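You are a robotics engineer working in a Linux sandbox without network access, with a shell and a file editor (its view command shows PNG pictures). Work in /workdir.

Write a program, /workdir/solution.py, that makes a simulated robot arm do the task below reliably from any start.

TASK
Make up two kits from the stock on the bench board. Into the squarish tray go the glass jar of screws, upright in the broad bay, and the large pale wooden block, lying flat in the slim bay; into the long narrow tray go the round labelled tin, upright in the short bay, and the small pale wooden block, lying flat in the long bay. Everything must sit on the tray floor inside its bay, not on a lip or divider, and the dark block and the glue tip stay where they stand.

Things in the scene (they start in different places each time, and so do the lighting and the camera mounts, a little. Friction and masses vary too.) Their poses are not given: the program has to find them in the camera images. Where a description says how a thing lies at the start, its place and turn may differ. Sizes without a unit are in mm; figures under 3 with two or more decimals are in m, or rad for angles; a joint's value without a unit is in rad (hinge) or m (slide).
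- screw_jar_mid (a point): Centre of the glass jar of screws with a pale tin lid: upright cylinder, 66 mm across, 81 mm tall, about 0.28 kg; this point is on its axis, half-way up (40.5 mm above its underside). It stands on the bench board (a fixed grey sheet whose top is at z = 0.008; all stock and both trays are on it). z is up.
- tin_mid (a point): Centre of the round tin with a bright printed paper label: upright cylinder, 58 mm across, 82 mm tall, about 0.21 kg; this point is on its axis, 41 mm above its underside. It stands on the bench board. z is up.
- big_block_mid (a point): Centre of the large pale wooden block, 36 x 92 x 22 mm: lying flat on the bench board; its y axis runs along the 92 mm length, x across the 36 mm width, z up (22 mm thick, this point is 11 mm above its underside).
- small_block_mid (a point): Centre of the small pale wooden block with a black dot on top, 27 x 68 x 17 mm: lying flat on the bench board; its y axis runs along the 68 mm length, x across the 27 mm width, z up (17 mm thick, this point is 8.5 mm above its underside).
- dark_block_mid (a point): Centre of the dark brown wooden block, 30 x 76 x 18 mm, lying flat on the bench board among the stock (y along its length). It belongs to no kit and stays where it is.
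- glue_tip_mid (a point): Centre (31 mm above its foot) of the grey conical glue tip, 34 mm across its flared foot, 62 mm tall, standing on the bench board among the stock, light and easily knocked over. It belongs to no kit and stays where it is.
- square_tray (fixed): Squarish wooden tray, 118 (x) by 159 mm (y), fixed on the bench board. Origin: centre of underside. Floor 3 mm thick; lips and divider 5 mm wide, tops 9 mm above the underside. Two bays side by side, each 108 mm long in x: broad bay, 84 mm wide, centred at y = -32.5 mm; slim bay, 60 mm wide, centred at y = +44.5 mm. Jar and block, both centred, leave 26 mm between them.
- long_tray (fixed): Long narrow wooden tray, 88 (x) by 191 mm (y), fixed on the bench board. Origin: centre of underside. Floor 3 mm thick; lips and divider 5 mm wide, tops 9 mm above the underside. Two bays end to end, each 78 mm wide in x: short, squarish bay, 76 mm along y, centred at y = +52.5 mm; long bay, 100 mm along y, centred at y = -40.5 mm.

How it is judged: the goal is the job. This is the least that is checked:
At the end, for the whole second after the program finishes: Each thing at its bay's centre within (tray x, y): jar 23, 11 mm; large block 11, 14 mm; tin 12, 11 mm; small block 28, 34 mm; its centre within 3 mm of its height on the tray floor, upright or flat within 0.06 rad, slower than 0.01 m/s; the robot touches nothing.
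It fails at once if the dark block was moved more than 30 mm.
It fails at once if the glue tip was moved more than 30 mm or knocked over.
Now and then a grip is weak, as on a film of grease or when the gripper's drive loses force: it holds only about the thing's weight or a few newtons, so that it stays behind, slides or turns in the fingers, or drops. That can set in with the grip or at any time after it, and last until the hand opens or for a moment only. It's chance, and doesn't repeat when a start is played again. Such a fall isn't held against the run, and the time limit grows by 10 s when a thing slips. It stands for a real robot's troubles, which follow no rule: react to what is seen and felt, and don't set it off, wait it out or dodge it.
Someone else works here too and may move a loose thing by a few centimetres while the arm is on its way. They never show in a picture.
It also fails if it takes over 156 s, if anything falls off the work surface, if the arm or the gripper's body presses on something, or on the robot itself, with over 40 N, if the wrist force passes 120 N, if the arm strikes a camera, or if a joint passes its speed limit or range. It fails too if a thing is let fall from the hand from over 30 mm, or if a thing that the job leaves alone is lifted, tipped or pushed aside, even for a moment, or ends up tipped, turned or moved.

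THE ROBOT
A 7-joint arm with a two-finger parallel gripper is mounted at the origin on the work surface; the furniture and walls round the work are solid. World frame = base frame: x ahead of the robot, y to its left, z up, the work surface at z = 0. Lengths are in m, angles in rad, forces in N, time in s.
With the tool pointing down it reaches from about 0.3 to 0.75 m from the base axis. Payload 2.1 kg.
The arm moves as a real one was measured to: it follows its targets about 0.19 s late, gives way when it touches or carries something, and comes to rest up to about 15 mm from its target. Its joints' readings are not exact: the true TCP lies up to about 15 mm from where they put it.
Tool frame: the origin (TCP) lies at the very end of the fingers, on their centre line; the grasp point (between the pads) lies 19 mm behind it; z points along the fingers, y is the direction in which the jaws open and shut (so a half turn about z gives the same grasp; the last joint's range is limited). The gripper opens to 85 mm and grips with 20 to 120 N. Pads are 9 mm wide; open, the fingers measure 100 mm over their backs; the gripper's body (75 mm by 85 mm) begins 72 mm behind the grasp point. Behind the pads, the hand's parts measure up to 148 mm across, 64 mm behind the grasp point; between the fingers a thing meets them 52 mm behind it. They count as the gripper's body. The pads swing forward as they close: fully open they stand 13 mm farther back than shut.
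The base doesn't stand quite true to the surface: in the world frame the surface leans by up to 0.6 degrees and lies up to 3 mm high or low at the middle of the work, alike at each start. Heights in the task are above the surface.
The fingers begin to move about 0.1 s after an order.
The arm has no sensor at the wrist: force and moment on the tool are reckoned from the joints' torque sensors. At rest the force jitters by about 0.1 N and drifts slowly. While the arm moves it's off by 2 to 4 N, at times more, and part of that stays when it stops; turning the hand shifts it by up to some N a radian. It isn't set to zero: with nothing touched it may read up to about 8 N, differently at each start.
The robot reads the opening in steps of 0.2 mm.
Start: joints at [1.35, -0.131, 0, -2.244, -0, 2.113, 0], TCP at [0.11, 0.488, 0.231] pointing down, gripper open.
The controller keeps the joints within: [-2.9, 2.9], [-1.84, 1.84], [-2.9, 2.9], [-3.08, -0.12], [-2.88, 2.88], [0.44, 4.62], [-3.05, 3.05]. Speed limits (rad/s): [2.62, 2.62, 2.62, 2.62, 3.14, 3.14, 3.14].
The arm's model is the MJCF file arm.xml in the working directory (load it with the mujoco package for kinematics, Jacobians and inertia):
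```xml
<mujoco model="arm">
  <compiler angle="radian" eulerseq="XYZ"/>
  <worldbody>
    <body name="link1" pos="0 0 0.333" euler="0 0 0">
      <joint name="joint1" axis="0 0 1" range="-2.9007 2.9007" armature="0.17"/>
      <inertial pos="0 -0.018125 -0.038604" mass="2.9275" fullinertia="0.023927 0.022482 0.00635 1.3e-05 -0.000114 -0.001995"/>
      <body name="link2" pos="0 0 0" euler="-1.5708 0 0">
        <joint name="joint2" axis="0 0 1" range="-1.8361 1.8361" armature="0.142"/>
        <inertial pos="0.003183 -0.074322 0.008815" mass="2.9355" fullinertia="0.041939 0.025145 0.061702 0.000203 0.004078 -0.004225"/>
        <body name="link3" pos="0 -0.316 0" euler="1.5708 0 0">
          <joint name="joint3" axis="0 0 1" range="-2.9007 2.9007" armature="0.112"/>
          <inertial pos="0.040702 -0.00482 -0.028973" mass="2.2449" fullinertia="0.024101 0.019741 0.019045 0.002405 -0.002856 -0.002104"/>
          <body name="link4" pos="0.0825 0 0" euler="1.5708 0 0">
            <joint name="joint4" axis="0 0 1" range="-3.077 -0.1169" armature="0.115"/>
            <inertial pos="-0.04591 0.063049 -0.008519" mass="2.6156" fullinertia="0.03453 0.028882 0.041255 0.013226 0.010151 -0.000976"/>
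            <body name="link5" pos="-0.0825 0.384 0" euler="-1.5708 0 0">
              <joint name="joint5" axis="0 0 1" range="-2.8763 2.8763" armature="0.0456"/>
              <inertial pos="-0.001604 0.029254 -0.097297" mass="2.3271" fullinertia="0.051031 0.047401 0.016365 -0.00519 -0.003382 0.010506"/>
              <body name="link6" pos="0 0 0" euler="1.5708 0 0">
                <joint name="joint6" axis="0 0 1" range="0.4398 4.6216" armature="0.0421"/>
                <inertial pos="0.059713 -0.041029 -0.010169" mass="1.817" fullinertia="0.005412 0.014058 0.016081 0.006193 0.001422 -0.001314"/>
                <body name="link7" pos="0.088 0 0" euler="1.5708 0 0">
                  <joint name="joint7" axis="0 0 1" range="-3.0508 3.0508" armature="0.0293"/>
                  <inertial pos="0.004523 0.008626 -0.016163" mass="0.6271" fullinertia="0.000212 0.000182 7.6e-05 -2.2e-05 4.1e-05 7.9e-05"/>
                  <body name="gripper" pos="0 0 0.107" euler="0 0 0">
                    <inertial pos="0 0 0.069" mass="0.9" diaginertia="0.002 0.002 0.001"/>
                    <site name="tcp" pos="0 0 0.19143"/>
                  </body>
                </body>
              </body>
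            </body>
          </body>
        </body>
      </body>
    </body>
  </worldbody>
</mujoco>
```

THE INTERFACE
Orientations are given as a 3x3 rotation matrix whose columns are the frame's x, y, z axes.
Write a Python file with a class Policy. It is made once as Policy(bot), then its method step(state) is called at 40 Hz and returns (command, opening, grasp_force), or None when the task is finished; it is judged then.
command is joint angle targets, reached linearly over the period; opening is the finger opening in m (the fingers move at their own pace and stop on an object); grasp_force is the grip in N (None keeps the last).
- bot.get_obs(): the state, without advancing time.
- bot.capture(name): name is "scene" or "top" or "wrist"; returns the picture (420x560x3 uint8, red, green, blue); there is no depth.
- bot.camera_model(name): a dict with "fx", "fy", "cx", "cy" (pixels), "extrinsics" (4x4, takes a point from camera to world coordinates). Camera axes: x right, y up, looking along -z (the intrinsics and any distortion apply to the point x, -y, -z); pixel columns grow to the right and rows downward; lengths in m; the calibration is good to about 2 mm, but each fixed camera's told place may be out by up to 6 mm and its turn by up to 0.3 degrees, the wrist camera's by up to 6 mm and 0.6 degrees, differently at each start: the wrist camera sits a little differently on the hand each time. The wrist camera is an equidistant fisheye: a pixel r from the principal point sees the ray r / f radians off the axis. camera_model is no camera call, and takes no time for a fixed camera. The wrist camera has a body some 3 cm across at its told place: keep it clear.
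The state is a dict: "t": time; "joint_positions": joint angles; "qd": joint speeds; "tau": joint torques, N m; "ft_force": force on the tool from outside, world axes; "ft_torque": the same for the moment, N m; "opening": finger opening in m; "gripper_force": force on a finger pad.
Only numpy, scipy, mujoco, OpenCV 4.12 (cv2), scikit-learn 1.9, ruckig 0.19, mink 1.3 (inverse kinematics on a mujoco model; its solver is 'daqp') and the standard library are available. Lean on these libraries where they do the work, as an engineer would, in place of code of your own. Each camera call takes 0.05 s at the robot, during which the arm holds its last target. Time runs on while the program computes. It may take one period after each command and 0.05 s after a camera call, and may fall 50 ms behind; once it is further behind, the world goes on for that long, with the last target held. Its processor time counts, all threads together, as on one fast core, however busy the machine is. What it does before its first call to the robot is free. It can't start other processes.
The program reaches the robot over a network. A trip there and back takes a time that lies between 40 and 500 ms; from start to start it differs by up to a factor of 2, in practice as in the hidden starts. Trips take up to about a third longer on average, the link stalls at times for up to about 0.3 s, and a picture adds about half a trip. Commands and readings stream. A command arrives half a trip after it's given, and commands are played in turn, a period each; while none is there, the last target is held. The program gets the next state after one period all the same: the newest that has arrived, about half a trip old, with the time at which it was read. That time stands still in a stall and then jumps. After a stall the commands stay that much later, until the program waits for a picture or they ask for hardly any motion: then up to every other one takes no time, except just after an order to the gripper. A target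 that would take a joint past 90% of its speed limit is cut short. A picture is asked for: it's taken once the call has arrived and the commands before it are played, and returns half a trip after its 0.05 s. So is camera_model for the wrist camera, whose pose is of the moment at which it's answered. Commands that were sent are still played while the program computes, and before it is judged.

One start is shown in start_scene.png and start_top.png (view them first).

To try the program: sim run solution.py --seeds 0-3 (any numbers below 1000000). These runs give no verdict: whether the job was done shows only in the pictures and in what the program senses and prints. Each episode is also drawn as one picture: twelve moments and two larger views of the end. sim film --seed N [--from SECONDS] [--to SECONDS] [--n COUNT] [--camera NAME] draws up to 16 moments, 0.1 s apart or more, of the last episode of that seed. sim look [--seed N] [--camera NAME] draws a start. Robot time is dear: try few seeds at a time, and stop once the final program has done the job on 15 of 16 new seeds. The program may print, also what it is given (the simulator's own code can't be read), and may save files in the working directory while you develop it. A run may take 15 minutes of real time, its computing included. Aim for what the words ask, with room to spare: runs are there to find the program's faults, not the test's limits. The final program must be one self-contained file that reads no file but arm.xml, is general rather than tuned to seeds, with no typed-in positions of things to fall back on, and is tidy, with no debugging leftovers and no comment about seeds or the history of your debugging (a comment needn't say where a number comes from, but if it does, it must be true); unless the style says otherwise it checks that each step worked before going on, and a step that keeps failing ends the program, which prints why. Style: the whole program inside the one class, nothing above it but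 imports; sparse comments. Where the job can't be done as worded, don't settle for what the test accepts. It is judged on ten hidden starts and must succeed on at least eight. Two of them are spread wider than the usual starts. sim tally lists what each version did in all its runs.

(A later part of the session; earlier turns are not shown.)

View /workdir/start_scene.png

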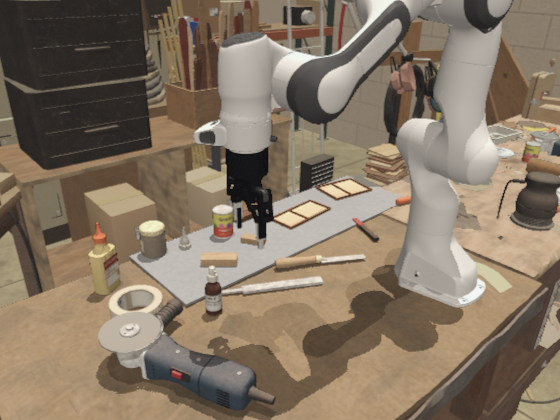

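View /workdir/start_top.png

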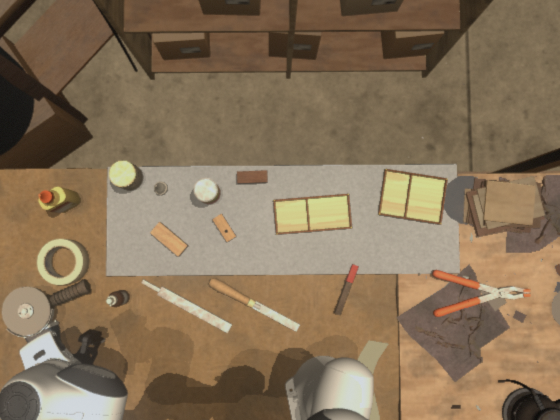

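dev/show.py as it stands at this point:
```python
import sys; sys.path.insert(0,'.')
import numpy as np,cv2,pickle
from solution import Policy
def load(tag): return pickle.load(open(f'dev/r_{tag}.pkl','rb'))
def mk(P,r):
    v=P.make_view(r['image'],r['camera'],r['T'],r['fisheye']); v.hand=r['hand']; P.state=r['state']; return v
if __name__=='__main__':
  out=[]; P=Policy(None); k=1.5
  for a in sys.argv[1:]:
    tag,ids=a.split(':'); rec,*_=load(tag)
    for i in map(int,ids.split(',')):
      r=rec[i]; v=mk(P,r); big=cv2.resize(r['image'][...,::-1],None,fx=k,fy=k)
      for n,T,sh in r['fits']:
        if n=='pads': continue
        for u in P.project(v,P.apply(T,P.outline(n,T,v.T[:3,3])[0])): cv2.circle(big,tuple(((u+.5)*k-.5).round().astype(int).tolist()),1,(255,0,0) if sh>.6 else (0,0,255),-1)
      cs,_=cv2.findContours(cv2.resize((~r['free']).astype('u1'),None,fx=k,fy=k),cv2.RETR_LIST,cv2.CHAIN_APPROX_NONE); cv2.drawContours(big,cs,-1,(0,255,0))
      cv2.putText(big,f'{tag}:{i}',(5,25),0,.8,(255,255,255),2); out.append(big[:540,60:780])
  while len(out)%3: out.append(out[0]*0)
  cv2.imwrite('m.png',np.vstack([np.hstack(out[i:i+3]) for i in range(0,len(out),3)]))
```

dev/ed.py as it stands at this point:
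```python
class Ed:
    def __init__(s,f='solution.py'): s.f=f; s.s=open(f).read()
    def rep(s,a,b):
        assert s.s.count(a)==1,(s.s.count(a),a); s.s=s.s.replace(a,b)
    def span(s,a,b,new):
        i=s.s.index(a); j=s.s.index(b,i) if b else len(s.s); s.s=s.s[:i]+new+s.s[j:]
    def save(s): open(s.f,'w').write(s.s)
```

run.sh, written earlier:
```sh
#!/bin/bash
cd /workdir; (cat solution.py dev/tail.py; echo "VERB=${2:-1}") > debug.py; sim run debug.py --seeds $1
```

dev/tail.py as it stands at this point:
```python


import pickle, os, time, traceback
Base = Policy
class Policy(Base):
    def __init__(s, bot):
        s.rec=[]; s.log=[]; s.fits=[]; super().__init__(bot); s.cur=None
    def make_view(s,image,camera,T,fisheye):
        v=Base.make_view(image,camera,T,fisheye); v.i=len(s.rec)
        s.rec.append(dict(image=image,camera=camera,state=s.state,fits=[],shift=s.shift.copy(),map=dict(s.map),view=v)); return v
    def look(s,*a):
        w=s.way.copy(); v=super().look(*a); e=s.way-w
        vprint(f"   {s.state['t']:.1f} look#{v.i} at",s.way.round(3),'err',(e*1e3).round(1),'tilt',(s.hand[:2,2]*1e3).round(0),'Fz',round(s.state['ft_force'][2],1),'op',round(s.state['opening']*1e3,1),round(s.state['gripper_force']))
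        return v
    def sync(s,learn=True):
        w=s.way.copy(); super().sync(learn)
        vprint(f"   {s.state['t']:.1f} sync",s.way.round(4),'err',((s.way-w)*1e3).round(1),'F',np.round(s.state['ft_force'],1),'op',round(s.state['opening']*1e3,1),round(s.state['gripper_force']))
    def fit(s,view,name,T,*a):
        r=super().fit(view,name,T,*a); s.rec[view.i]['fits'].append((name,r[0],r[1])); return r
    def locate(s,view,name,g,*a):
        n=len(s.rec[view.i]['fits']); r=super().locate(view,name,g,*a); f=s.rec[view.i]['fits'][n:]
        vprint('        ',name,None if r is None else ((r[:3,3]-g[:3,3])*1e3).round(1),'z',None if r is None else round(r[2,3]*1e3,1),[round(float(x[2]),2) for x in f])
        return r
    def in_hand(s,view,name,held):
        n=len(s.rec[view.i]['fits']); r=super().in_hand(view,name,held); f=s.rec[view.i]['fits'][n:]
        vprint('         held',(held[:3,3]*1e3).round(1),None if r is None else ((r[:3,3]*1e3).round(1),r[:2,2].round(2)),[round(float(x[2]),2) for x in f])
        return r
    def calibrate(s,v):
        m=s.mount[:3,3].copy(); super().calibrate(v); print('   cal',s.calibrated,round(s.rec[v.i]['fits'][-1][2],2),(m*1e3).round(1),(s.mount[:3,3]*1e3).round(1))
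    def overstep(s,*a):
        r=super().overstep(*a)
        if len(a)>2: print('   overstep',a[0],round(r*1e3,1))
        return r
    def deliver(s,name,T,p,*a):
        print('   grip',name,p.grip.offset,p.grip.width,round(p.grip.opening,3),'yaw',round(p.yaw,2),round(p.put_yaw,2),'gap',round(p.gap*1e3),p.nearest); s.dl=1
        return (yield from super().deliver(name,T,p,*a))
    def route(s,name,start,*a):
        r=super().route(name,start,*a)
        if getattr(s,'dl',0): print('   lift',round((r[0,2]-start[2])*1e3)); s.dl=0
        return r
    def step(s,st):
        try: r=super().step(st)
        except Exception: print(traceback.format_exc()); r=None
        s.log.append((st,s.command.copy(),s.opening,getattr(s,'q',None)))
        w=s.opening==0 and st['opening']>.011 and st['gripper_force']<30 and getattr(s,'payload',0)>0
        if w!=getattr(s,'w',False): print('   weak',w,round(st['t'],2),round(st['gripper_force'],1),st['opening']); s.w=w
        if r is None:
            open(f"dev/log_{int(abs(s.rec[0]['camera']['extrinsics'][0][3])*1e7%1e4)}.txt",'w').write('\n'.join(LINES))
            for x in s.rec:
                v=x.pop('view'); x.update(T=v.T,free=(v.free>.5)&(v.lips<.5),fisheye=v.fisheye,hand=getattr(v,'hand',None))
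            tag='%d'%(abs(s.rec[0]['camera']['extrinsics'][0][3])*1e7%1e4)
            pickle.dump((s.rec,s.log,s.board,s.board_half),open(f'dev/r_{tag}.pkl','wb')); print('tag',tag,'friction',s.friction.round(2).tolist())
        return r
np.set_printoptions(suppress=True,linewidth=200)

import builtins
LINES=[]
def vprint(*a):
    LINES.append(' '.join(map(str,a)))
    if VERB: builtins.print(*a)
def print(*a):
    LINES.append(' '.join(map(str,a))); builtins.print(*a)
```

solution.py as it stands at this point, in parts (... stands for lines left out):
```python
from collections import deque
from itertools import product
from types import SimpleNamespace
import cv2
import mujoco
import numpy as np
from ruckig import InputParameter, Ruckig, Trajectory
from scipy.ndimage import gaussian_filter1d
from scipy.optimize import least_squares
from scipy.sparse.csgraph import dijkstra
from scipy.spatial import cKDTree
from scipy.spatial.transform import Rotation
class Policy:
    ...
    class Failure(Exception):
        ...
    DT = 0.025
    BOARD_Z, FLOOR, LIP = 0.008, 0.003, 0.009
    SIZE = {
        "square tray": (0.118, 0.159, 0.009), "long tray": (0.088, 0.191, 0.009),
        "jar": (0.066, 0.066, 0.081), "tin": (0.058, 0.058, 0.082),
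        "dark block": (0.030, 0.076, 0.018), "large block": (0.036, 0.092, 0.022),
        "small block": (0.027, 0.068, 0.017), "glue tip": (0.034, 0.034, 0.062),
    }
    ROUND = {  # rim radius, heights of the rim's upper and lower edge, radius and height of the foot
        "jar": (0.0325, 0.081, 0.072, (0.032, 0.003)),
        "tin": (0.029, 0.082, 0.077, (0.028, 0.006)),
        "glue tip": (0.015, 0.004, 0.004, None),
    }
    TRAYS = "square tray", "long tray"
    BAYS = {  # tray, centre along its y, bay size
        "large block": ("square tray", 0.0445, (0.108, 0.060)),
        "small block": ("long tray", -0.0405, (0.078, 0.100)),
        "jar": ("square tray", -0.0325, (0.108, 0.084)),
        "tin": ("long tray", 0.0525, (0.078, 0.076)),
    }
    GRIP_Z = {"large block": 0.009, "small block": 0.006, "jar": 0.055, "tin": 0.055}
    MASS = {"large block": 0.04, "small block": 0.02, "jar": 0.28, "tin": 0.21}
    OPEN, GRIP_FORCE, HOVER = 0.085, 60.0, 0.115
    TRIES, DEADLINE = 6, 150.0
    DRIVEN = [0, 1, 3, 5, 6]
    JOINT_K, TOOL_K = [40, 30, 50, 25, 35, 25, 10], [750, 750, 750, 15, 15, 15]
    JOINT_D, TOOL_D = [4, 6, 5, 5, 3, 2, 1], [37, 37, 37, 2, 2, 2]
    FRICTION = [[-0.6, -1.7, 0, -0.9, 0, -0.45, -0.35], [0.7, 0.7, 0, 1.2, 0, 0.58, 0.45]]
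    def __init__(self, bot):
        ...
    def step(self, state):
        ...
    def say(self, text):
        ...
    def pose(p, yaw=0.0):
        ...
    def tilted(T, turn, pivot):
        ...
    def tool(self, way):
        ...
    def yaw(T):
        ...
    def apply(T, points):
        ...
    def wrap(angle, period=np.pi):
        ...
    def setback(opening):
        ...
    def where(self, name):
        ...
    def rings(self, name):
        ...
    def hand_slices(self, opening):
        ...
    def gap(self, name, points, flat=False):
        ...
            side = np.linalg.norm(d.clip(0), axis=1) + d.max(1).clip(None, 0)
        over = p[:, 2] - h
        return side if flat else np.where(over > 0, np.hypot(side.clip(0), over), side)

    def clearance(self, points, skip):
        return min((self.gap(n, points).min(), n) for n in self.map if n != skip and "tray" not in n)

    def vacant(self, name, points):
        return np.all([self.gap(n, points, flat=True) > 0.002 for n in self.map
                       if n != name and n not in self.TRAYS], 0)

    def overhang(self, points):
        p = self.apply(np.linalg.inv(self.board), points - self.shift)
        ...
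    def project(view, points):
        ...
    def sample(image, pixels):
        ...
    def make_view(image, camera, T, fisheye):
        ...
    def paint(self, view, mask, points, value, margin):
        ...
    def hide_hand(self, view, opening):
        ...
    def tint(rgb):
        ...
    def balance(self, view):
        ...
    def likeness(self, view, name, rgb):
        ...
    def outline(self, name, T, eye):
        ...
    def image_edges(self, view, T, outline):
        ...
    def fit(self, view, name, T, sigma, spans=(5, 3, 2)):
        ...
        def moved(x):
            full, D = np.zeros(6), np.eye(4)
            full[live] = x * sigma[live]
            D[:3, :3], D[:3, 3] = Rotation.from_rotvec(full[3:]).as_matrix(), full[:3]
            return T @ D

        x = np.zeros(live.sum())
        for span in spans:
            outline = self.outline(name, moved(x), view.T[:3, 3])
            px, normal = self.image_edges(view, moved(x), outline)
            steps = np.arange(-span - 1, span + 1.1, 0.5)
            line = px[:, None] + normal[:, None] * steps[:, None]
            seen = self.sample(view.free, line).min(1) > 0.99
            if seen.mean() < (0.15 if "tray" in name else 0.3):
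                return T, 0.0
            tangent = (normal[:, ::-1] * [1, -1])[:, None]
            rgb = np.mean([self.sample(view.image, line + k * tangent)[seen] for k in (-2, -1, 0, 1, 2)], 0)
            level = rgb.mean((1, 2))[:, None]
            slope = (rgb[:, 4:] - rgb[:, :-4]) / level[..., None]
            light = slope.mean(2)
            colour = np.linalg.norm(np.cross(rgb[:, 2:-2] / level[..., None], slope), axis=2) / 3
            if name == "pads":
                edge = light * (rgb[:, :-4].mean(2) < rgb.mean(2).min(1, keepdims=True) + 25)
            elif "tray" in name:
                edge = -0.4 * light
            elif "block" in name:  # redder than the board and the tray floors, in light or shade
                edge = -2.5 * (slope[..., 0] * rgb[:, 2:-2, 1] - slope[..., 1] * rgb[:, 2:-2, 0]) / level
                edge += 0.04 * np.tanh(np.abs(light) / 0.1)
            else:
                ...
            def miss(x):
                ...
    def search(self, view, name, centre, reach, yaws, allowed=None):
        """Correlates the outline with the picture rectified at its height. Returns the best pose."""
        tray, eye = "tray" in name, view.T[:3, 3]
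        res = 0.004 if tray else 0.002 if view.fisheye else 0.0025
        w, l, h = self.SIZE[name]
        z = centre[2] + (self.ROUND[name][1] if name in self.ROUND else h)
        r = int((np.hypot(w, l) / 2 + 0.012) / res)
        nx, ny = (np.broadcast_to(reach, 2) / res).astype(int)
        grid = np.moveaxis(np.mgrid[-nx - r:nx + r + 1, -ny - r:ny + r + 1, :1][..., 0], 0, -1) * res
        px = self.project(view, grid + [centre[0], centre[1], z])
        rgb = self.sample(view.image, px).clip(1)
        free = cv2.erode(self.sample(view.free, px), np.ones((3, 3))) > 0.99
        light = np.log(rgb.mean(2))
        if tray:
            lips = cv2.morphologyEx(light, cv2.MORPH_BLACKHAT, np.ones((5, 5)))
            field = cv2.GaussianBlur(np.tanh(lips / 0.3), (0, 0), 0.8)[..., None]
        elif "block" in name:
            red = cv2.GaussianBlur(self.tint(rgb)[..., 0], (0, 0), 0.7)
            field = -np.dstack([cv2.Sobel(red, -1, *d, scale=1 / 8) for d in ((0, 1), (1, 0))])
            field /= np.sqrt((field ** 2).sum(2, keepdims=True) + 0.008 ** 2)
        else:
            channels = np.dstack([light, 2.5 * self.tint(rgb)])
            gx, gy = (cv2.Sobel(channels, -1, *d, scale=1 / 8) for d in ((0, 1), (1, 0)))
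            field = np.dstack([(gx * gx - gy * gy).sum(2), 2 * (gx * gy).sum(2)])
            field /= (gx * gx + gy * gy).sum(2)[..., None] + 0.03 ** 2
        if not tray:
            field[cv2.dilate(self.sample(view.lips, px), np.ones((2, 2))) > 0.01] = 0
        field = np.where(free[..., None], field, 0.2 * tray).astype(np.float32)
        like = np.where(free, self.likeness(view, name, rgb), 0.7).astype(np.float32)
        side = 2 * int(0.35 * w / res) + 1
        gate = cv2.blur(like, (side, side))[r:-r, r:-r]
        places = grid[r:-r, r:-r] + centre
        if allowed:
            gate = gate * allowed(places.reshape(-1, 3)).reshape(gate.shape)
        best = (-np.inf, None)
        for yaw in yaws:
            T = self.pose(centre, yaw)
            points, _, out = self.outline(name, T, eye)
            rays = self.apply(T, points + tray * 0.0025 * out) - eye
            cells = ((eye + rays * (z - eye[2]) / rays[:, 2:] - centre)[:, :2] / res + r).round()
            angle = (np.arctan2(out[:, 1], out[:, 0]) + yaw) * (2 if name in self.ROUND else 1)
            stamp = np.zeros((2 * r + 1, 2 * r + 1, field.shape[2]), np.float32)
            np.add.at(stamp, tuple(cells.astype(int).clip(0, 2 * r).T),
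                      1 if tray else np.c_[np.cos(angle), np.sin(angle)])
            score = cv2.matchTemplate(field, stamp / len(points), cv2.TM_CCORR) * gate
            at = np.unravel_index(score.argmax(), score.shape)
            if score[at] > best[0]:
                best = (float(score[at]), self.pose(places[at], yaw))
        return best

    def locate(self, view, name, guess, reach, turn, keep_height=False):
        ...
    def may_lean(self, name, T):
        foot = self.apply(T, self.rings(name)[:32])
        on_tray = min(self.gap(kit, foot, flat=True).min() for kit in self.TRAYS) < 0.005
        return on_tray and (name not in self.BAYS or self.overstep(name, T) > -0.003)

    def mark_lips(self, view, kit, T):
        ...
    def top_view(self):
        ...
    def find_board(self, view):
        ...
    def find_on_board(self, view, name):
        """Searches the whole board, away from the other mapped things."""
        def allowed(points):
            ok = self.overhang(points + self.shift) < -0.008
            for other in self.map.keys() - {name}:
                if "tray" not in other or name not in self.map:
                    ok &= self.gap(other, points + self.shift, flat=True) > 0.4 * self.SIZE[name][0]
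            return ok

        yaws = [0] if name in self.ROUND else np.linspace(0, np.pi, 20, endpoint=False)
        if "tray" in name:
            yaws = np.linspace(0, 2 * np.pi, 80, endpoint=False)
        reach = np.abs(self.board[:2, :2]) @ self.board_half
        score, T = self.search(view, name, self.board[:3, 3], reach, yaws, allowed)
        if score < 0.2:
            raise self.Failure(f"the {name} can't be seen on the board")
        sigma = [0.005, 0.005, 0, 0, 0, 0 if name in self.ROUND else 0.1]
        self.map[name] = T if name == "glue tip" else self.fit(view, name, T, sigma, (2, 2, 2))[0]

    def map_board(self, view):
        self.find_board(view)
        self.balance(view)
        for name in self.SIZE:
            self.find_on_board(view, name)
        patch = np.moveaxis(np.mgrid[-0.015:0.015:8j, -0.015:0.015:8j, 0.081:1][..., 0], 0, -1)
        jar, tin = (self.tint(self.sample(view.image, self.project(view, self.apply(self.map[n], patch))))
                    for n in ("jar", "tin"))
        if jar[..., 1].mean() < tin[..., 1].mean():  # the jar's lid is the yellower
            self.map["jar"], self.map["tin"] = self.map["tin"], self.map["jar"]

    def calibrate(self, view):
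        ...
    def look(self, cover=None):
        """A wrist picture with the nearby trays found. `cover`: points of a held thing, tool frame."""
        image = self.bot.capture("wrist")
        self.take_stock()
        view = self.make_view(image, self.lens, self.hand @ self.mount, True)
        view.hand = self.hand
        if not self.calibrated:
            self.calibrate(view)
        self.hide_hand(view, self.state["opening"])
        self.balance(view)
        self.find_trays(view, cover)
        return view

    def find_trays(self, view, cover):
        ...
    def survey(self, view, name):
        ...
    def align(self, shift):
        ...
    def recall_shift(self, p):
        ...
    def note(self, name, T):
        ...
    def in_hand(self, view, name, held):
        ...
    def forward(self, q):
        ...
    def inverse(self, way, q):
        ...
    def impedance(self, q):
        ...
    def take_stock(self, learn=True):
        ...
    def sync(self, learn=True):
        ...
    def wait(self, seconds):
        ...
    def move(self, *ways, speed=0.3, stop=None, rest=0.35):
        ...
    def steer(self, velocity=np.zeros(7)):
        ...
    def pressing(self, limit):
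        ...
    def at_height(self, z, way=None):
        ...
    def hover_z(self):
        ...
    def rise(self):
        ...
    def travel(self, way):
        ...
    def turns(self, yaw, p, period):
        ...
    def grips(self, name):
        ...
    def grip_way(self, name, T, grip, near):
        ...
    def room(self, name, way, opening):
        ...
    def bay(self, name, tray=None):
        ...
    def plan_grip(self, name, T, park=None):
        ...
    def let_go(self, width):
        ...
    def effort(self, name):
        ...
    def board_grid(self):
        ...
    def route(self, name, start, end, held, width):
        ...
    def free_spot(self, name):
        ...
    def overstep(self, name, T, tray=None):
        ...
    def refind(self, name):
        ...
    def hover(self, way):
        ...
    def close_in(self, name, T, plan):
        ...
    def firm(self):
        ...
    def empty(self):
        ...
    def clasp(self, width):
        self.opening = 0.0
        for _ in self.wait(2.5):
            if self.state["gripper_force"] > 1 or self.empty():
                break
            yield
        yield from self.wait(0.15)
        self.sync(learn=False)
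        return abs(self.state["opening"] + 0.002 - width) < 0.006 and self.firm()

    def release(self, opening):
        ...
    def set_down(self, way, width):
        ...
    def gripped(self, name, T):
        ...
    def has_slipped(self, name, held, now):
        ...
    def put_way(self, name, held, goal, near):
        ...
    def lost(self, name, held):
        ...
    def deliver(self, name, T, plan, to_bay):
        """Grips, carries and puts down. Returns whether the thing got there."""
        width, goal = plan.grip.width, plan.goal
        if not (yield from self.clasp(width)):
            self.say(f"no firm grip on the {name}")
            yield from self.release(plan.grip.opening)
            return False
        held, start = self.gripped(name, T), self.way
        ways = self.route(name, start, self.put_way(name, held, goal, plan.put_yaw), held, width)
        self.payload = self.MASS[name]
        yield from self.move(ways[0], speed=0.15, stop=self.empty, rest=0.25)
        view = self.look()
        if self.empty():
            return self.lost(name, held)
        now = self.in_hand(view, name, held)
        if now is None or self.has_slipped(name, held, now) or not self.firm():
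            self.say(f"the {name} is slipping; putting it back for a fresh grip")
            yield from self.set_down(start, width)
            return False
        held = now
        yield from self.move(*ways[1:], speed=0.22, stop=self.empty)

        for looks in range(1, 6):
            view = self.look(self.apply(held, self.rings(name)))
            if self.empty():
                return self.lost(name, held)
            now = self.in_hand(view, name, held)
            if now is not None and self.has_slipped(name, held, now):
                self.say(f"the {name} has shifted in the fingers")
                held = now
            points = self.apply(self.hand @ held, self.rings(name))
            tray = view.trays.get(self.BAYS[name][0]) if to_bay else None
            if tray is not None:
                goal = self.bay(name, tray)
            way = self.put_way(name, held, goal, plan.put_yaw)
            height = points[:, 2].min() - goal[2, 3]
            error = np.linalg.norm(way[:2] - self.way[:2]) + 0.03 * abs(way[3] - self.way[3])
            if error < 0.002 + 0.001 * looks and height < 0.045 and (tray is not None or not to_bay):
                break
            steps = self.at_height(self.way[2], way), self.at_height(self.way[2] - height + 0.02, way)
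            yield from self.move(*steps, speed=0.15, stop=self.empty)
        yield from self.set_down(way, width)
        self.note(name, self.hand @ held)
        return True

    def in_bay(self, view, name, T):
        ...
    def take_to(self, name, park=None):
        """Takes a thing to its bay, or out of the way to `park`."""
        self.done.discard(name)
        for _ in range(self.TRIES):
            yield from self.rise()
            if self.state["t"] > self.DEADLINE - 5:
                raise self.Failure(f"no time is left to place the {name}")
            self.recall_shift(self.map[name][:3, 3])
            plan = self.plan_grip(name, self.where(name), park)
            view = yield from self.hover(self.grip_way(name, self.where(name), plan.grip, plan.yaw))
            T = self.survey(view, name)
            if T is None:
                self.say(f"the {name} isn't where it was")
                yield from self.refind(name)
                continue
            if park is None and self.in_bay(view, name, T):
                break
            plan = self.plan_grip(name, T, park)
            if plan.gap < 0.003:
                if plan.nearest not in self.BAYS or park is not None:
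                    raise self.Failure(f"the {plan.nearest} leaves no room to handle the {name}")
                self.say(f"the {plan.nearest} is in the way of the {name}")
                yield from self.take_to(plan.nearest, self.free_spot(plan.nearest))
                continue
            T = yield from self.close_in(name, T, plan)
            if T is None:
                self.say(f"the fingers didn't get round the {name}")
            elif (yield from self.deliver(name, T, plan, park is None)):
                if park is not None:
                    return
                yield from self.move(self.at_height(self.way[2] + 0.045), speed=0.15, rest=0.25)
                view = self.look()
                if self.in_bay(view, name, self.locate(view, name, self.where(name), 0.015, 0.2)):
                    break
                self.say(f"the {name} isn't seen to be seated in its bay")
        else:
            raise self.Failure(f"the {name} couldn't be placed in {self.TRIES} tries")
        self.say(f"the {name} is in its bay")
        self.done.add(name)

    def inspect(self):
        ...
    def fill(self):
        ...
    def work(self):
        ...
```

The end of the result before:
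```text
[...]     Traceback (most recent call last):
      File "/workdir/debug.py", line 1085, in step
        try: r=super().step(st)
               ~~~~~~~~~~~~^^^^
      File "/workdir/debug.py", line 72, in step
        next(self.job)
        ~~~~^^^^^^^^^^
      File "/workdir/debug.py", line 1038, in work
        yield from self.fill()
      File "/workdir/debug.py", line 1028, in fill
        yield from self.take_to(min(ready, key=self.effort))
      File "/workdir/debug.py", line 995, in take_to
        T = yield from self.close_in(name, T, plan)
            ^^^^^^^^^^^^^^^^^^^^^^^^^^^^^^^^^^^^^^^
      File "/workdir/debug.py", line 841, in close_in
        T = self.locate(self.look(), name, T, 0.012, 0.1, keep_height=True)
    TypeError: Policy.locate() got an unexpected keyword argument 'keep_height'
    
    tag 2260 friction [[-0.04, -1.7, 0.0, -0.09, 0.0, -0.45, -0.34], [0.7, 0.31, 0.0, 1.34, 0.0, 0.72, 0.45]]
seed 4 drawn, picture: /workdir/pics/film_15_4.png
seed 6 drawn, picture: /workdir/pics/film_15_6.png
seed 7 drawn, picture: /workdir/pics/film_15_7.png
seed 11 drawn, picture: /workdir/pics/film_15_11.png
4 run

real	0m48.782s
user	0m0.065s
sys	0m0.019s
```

```bash
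cd /workdir; sed -i 's/def locate(s,view,name,g,\*a):/def locate(s,view,name,g,*a,**k):/; s/super().locate(view,name,g,\*a)/super().locate(view,name,g,*a,**k)/; s/s.calibrated,round(s.rec\[v.i\]\[.fits.\]\[-1\]\[2\],2)/s.calibrated,round(max(f[2] for f in s.rec[v.i]["fits"]),2)/' dev/tail.py; wc -l solution.py; grep -o "def [a-z_]*" solution.py | sort | uniq -d; time dev/run.sh 4,6,7,11 0
```

```text
1043 solution.py
seed 4: ran (99.5 s, 1.76 s of it while the program computed)
  peaks (forces smoothed over 0.04 s; joint_speed as a share of its limit): {'wrist_N': 14.01, 'joint_speed': 0.54}
  printed:
       cal True 0.95 [ -68.     4.9 -171.3] [ -67.6    5.8 -176.1]
       grip large block -0.01 0.036 0.058 yaw 0.14 -0.17 gap 25 dark block
       lift 38
       overstep large block -6.7
      19.5 s  the large block is in its bay
       grip small block 0 0.068 0.085 yaw 1.29 -0.14 gap 20 jar
      27.8 s  no firm grip on the small block
       grip small block 0 0.068 0.085 yaw 1.29 -0.14 gap 17 jar
      35.8 s  no firm grip on the small block
       grip small block 0 0.068 0.085 yaw 1.29 -0.14 gap 16 jar
       lift 38
       overstep small block -15.9
      54.4 s  the small block is in its bay
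       grip jar 0 0.066 0.085 yaw -0.39 -0.57 gap 43 large block
       lift 38
       overstep jar -7.9
      73.1 s  the jar is in its bay
       grip tin 0 0.058 0.08 yaw 0.0 0.26 gap 48 small block
       lift 38
       overstep tin -8.5
      91.8 s  the tin is in its bay
       overstep tin -7.8
       overstep small block -15.8
       overstep jar -7.8
       overstep large block -7.1
      98.0 s  both kits are made up
    tag 8959 friction [[-0.65, -2.06, 0.0, -0.91, 0.0, -0.54, -0.35], [1.9, 0.18, 0.0, 1.86, 0.0, 0.67, 0.45]]
seed 6: ran (77.89 s, 1.26 s of it while the program computed)
  peaks (forces smoothed over 0.04 s; joint_speed as a share of its limit): {'wrist_N': 12.28, 'joint_speed': 0.55}
  printed:
       cal True 0.97 [ -68.     4.9 -171.3] [ -68.9    7.4 -167.1]
       grip large block 0 0.036 0.058 yaw 1.29 -0.05 gap 27 small block
       lift 38
       overstep large block -7.1
      18.2 s  the large block is in its bay
       grip small block -0.02 0.027 0.049 yaw -0.84 -1.64 gap 24 dark block
       lift 38
       overstep small block -15.2
      34.0 s  the small block is in its bay
       grip jar 0 0.066 0.085 yaw -1.57 -1.62 gap 40 dark block
       lift 38
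       overstep jar -7.1
      52.6 s  the jar is in its bay
       grip tin 0 0.058 0.08 yaw -1.18 0.33 gap 39 glue tip
       lift 38
       overstep tin -8.0
      70.7 s  the tin is in its bay
       overstep tin -7.3
       overstep small block -14.8
       overstep jar -8.1
       overstep large block -7.9
      76.4 s  both kits are made up
    tag 9253 friction [[-0.81, -2.11, 0.0, -0.78, 0.0, -0.52, -0.35], [1.68, 0.24, 0.0, 1.83, 0.0, 0.97, 0.44]]
seed 7: ran (52.75 s, 2.42 s of it while the program computed)
  peaks (forces smoothed over 0.04 s; joint_speed as a share of its limit): {'wrist_N': 13.72, 'joint_speed': 0.34}
  printed:
       cal True 1.0 [ -68.     5.  -171.3] [ -68.7    4.  -170.1]
       grip large block 0 0.036 0.058 yaw 0.38 -0.11 gap 40 glue tip
       lift 38
      16.7 s  the large block isn't seen to be seated in its bay
      18.4 s  the large block isn't where it was
      25.6 s  the large block isn't where it was
      32.9 s  the large block isn't where it was
      40.2 s  the large block isn't where it was
      47.6 s  the large block isn't where it was
    Stopped: the large block couldn't be placed in 6 tries
    tag 251 friction [[-0.21, -1.12, 0.0, 0.07, 0.0, -0.28, -0.35], [0.86, 0.06, 0.0, 2.16, 0.0, 0.69, 0.34]]
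seed 11: ran (82.27 s, 1.49 s of it while the program computed)
  peaks (forces smoothed over 0.04 s; joint_speed as a share of its limit): {'wrist_N': 13.87, 'joint_speed': 0.57}
  printed:
       cal True 0.97 [ -68.     4.9 -171.3] [ -73.2    7.8 -173.8]
       grip large block 0 0.036 0.058 yaw 1.19 -0.19 gap 33 small block
       8.4 s  no firm grip on the large block
       grip large block 0 0.036 0.058 yaw 1.19 -0.19 gap 33 small block
       lift 38
       overstep large block -5.8
      23.3 s  the large block is in its bay
       overstep small block 156.1
       grip small block 0 0.027 0.049 yaw 0.04 -1.72 gap 92 dark block
       lift 38
       overstep small block -15.5
      38.3 s  the small block is in its bay
       grip jar 0 0.066 0.085 yaw -1.57 -1.36 gap 39 tin
       lift 38
       overstep jar -8.6
      56.9 s  the jar is in its bay
       grip tin 0 0.058 0.08 yaw -0.79 0.24 gap 47 glue tip
       lift 38
       overstep tin -7.0
      75.2 s  the tin is in its bay
       overstep tin -5.8
       overstep small block -15.8
       overstep jar -6.4
       overstep large block -6.5
      80.7 s  both kits are made up
    tag 2260 friction [[-0.66, -2.14, 0.0, -0.86, 0.0, -0.51, -0.35], [1.72, 0.45, 0.0, 1.53, 0.0, 0.78, 0.44]]
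seed 4 drawn, picture: /workdir/pics/film_19_4.png
seed 6 drawn, picture: /workdir/pics/film_19_6.png
seed 7 drawn, picture: /workdir/pics/film_19_7.png
seed 11 drawn, picture: /workdir/pics/film_19_11.png
4 run

real	4m1.763s
user	0m0.055s
sys	0m0.038s
```

```bash
cd /workdir; sed -n 14,48p dev/log_251.txt | cut -c1-170; grep -B3 "no firm" dev/log_8959.txt dev/log_2260.txt | cut -c1-170; python dev/show.py 251:5,6,7,8,9 8959:10
```

View /workdir/m.png

```text
         square tray [ 1.3 -1.7  7.7] z 15.7 [0.95]
   12.3 look#5 at [ 0.448  0.041  0.064 -0.111] err [ 3.2 -0.7 -0.4 -2.3] tilt [ 0. -0.] Fz -0.6 op 32.9 61
         held [ 1.2 -0.  10.3] (array([ 1.1,  0.3, 10.2]), array([ 0., -0.])) [0.71]
         square tray [-0.1  0.2 -0.6] z 15.0 [0.84]
   13.5 look#6 at [ 0.444  0.04   0.05  -0.101] err [-0.5  0.5  0.9 -0.3] tilt [4. 0.] Fz 0.8 op 32.9 61
         held [ 1.2 -0.  10.3] (array([ 1.2,  0. , 10.1]), array([ 0., -0.])) [0.82]
   14.8 sync [ 0.4452  0.0401  0.0274 -0.0994] err [ 0.6  0.2  5.1 -0. ] F [-1.4 -4.7  3.5] op 32.9 61
         square tray [-0.1 -0.7  0.1] z 15.2 [0.88]
   16.7 look#7 at [ 0.446  0.04   0.075 -0.099] err [ 1.2  0.3  2.7 -0.1] tilt [0. 0.] Fz -0.6 op 44.0 0
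         large block None z None [0.42]
  16.7 s  the large block isn't seen to be seated in its bay
         square tray [ 0.6 -1.7  0.3] z 15.5 [0.99]
   18.4 look#8 at [ 0.446  0.041  0.132 -0.096] err [-0.   0.8  1.9  0.7] tilt [0. 1.] Fz -0.7 op 85.0 0
         large block None z None [0.37, 0.27, 0.33, 0.32, 0.4]
         large block None z None [0.37, 0.27, 0.33, 0.32, 0.4]
  18.4 s  the large block isn't where it was
         square tray [ 0.3 -0.9  0.2] z 15.5 [0.99]
   25.6 look#10 at [ 0.447  0.036  0.127 -0.116] err [-0.1 -1.9 -3.7 -3.2] tilt [-1.  2.] Fz 1.7 op 85.0 0
         large block None z None [0.42, 0.36, 0.31, 0.31, 0.42]
         large block None z None [0.2, 0.24, 0.24, 0.27, 0.23]
  25.6 s  the large block isn't where it was
         square tray [ 0.2 -0.7  0.1] z 15.5 [0.99]
   32.9 look#12 at [ 0.447  0.036  0.127 -0.113] err [ 0.2 -1.5 -3.  -1.8] tilt [-1.  3.] Fz 0.6 op 85.0 0
         large block None z None [0.25, 0.38, 0.4, 0.37, 0.31]
         large block None z None [0.38, 0.43, 0.45, 0.43, 0.47]
  32.9 s  the large block isn't where it was
         square tray [ 0.2 -0.6 -0. ] z 15.4 [0.99]
   40.2 look#14 at [ 0.447  0.036  0.128 -0.114] err [ 0.7 -1.3 -2.8 -0.9] tilt [-2.  4.] Fz 1.7 op 85.0 0
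         large block None z None [0.33, 0.24, 0.31, 0.36, 0.3]
         large block None z None [0.41, 0.5, 0.58, 0.57, 0.4]
  40.2 s  the large block isn't where it was
         square tray [ 0.1 -0.5  0. ] z 15.4 [0.99]
   47.6 look#16 at [ 0.448  0.036  0.128 -0.114] err [ 1.  -1.1 -2.7 -0.2] tilt [-3.  5.] Fz 0.3 op 85.0 0
         large block None z None [0.36, 0.36, 0.33, 0.36, 0.35]
         large block None z None [0.36, 0.36, 0.33, 0.36, 0.35]
dev/log_8959.txt-         small block [0.1 0.9 0. ] z 13.0 [0.92]
dev/log_8959.txt-   grip small block 0 0.068 0.085 yaw 1.29 -0.14 gap 20 jar
dev/log_8959.txt-   27.8 sync [0.3675 0.3328 0.0133 1.2878] err [ 1.2  1.1  0.8 -0. ] F [-1.9  0.6 -1.1] op 67.5 9
dev/log_8959.txt:  27.8 s  no firm grip on the small block
--
dev/log_8959.txt-         small block [-0.5  0.7  0. ] z 13.1 [0.88]
dev/log_8959.txt-   grip small block 0 0.068 0.085 yaw 1.29 -0.14 gap 17 jar
dev/log_8959.txt-   35.8 sync [0.3694 0.3336 0.0146 1.2922] err [0.5 0.4 0.6 0. ] F [-3.  -0.6 -1. ] op 67.7 7
dev/log_8959.txt:  35.8 s  no firm grip on the small block
--
dev/log_2260.txt-         large block [0.3 0.5 0. ] z 15.9 [1.0]
dev/log_2260.txt-   grip large block 0 0.036 0.058 yaw 1.19 -0.19 gap 33 small block
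dev/log_2260.txt-   8.4 sync [0.4287 0.2414 0.0262 1.1941] err [ 1.2  0.7  0.8 -0. ] F [-1.4  0.5 -1.3] op 35.2 16
dev/log_2260.txt:   8.4 s  no firm grip on the large block
```

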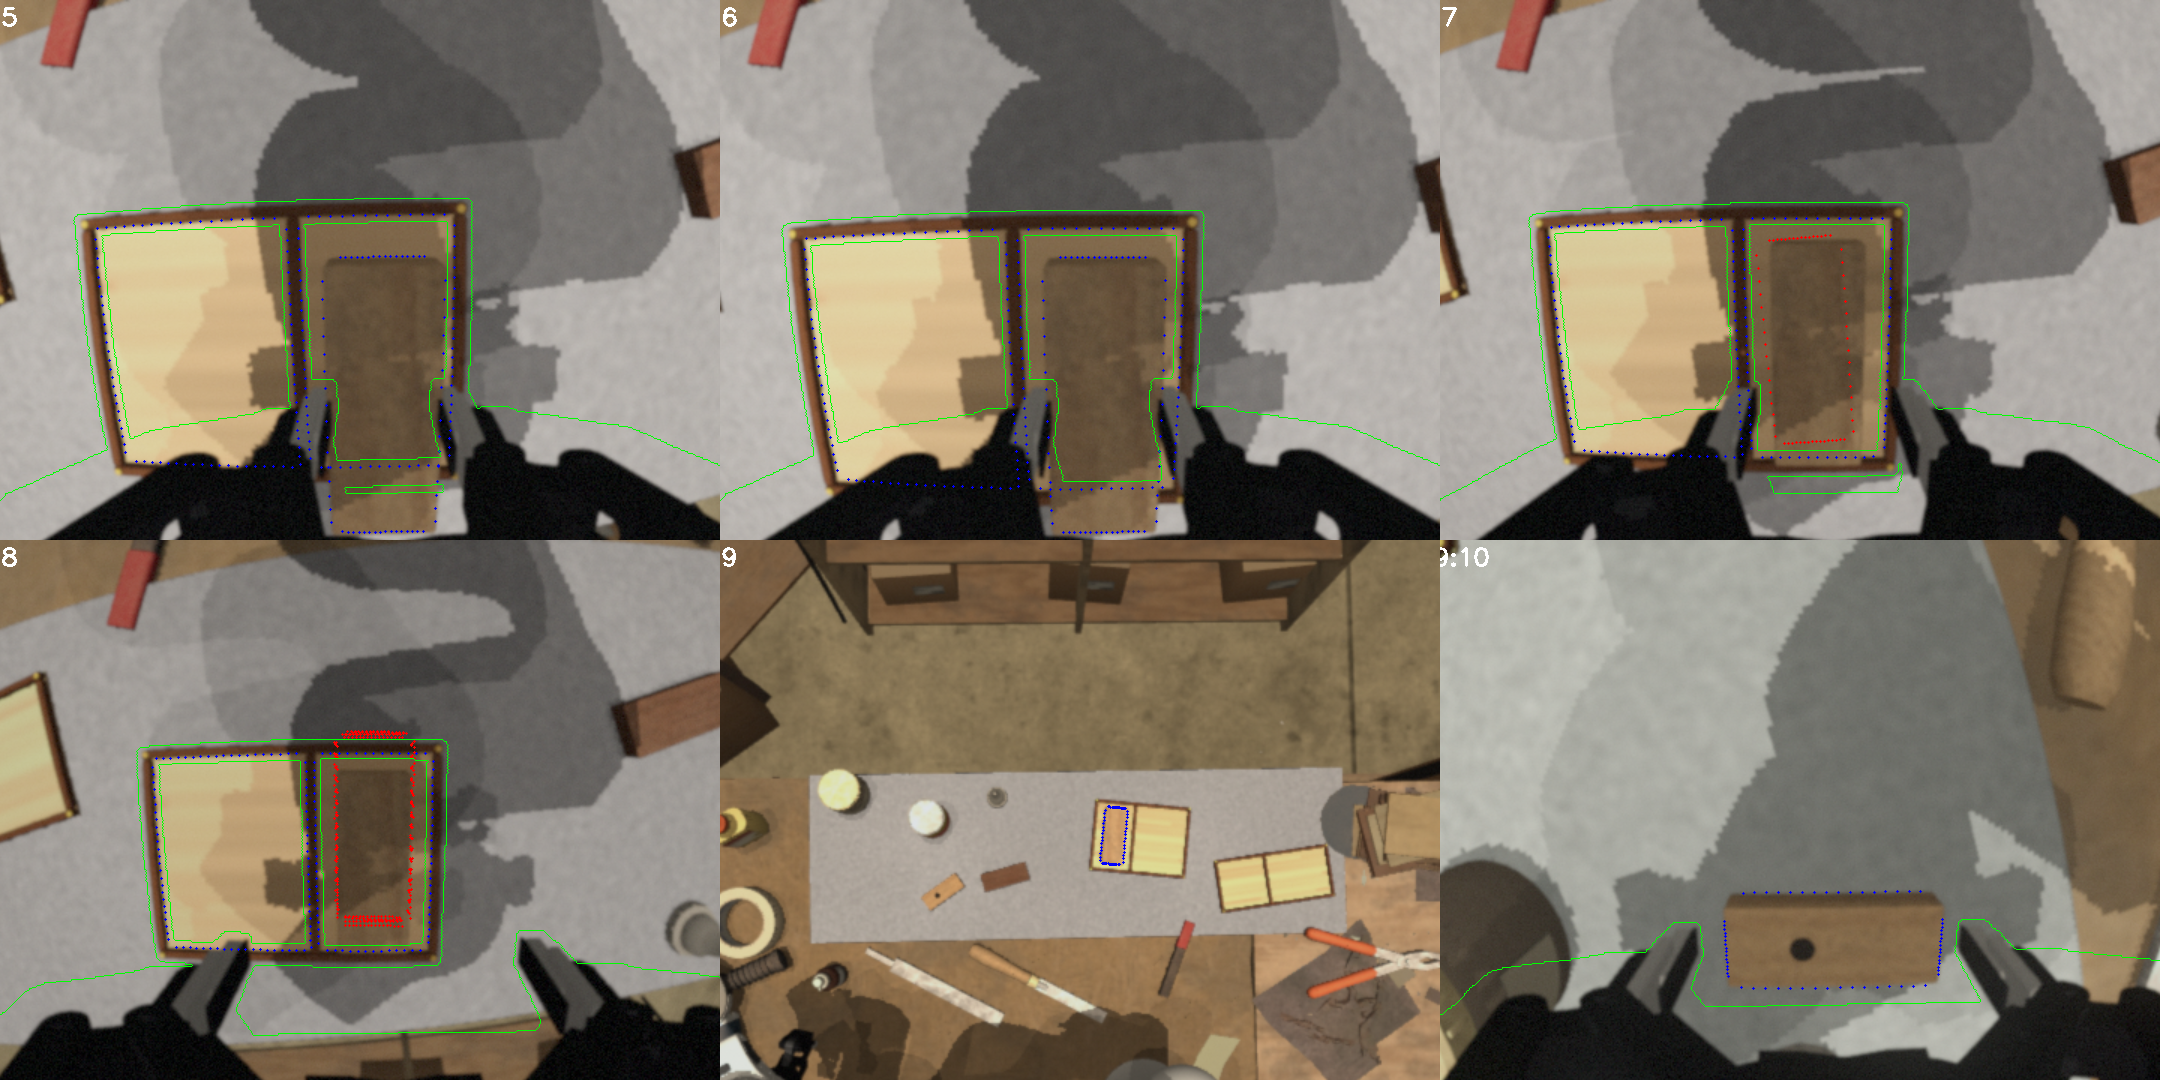

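```bash
cd /workdir; python - <<'E'
import sys; sys.path.insert(0,'dev')
from ed import Ed
e=Ed(); rep,span=e.rep,e.span
rep('''            elif "block" in name:  # redder than the board and the tray floors, in light or shade''','''            elif "block" in name:  # redder than the board; redder or darker than a tray's floor''')
rep('''                edge += 0.04 * np.tanh(np.abs(light) / 0.1)
''','''                on_tray = self.tray_gap(self.apply(T, outline[0][seen]))[:, None] < 0
                edge = edge.clip(0) + np.where(on_tray, 0.12 * np.tanh(light / 0.15), 0)
''')
rep('''            red = cv2.GaussianBlur(self.tint(rgb)[..., 0], (0, 0), 0.7)
            field = -np.dstack([cv2.Sobel(red, -1, *d, scale=1 / 8) for d in ((0, 1), (1, 0))])
''','''            channels = cv2.GaussianBlur(np.dstack([self.tint(rgb)[..., 0], light]), (0, 0), 0.7)
            slopes = np.stack([cv2.Sobel(channels, -1, *d, scale=1 / 8) for d in ((0, 1), (1, 0))], 2)
            on_tray = self.tray_gap((grid + centre).reshape(-1, 3)).reshape(*light.shape, 1) < 0
            field = 0.25 * on_tray * slopes[..., 1] - slopes[..., 0]
''')
rep('''        foot = self.apply(T, self.rings(name)[:32])
        on_tray = min(self.gap(kit, foot, flat=True).min() for kit in self.TRAYS) < 0.005
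''','''        on_tray = self.tray_gap(self.apply(T, self.rings(name)[:32])).min() < 0.005
''')
rep("    def vacant(self",'''    def tray_gap(self, points):
        return np.min([self.gap(kit, points, flat=True) for kit in self.TRAYS], 0)

    def vacant(self''')
rep('''        self.map[name] = T if name == "glue tip" else self.fit(view, name, T, sigma, (2, 2, 2))[0]
''','''        self.map[name], share = (T, score) if name == "glue tip" else self.fit(view, name, T, sigma, (2, 2, 2))
        return min(score, share)
''')
rep('''        """Searches the whole board, away from the other mapped things."""''','''        """Searches the whole board, away from the other mapped things. Returns how well it matched."""''')
rep('''        self.balance(view)
        self.find_on_board(view, name)
''','''        self.balance(view)
        return self.find_on_board(view, name)
''')
rep('''                yield from self.refind(name)
                continue
''','''                match = yield from self.refind(name)
                if park is None and match > 0.6 and self.overstep(name, self.where(name)) < -0.003:
                    break
                continue
''')
rep('''f"the {name} isn't where it was"''','''f"the {name} isn't seen where it was"''')
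rep('''        if not (yield from self.clasp(width)):
            self.say(f"no firm grip on the {name}")
            yield from self.release(plan.grip.opening)
            return False
''','''        for last in (False, False, True):
            spanned = yield from self.clasp(width)
            if spanned and self.firm():
                break
            self.say(f"no firm grip on the {name}")
            yield from self.release(plan.grip.opening)
            if last or not spanned:
                return False
''')
rep("< 0.006 and self.firm()","< 0.006")
e.save()
E
python dev/replay.py 251:7,8,10,12,14,16:L b:7,8,9,39,40,54:L a:7,22:L a:14,29:S | cut -d' ' -f2-
```

```text
7 ['s0.68', 50, 52, 47, 50, 50] None {'square tray': 15}
8 ['s0.69', 55, 53, 55, 50, 53] None {'square tray': 15}
10 ['s0.67', 61] (array([447.9,  37.1,   0.2]), array([0., 0.]), np.float64(-6.0)) {'square tray': 15}
12 ['s0.67', 67] (array([447.9,  37.4,   0.2]), array([0., 0.]), np.float64(-5.9)) {'square tray': 15}
14 ['s0.67', 62] (array([447.7,  36.9,   1.6]), array([0., 0.]), np.float64(-6.1)) {'square tray': 15}
16 ['s0.69', 64] (array([448. ,  37.1,   2.4]), array([0., 0.]), np.float64(-5.9)) {'square tray': 15}
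7 ['s0.73', 100] (array([ 475.4, -171. ,   13.1]), array([0., 0.]), np.float64(-7.3)) {'square tray': 12}
8 ['s0.73', 100] (array([ 475.8, -173.4,   18.4]), array([0., 0.]), np.float64(-7.5)) {'square tray': 18}
9 ['s0.76', 63, 50, 70, 49, 61] (array([ 461.4, -169.4,   19.3]), array([0., 0.]), np.float64(7.4)) {'square tray': 18}
39 ['s0.75', 100] (array([ 473. , -173.9,   19.1]), array([0., 0.]), np.float64(-7.4)) {'square tray': 16}
40 ['s0.73', 86] (array([ 475.8, -173.7,   13. ]), array([0., 0.]), np.float64(-7.1)) {'square tray': 18}
54 ['s0.71', 100] (array([ 475.9, -173.2,   18.9]), array([0., 0.]), np.float64(-7.4)) {'square tray': 19}
7 ['s0.71', 52, 52, 52, 55, 47] None {'square tray': 17}
22 ['s0.64', 73] (array([ 433. , -133.6,   16.5]), array([0., 0.]), np.float64(-5.8)) {'square tray': 14}
14 ['s0.95', 98] (array([424. ,  33.1,  15. ]), array([0., 0.]), np.float64(-15.5)) {'long tray': 13}
29 ['s0.95', 100] (array([425.9,  35.7,  17.5]), array([0., 0.]), np.float64(-15.8)) {'long tray': 15}
```

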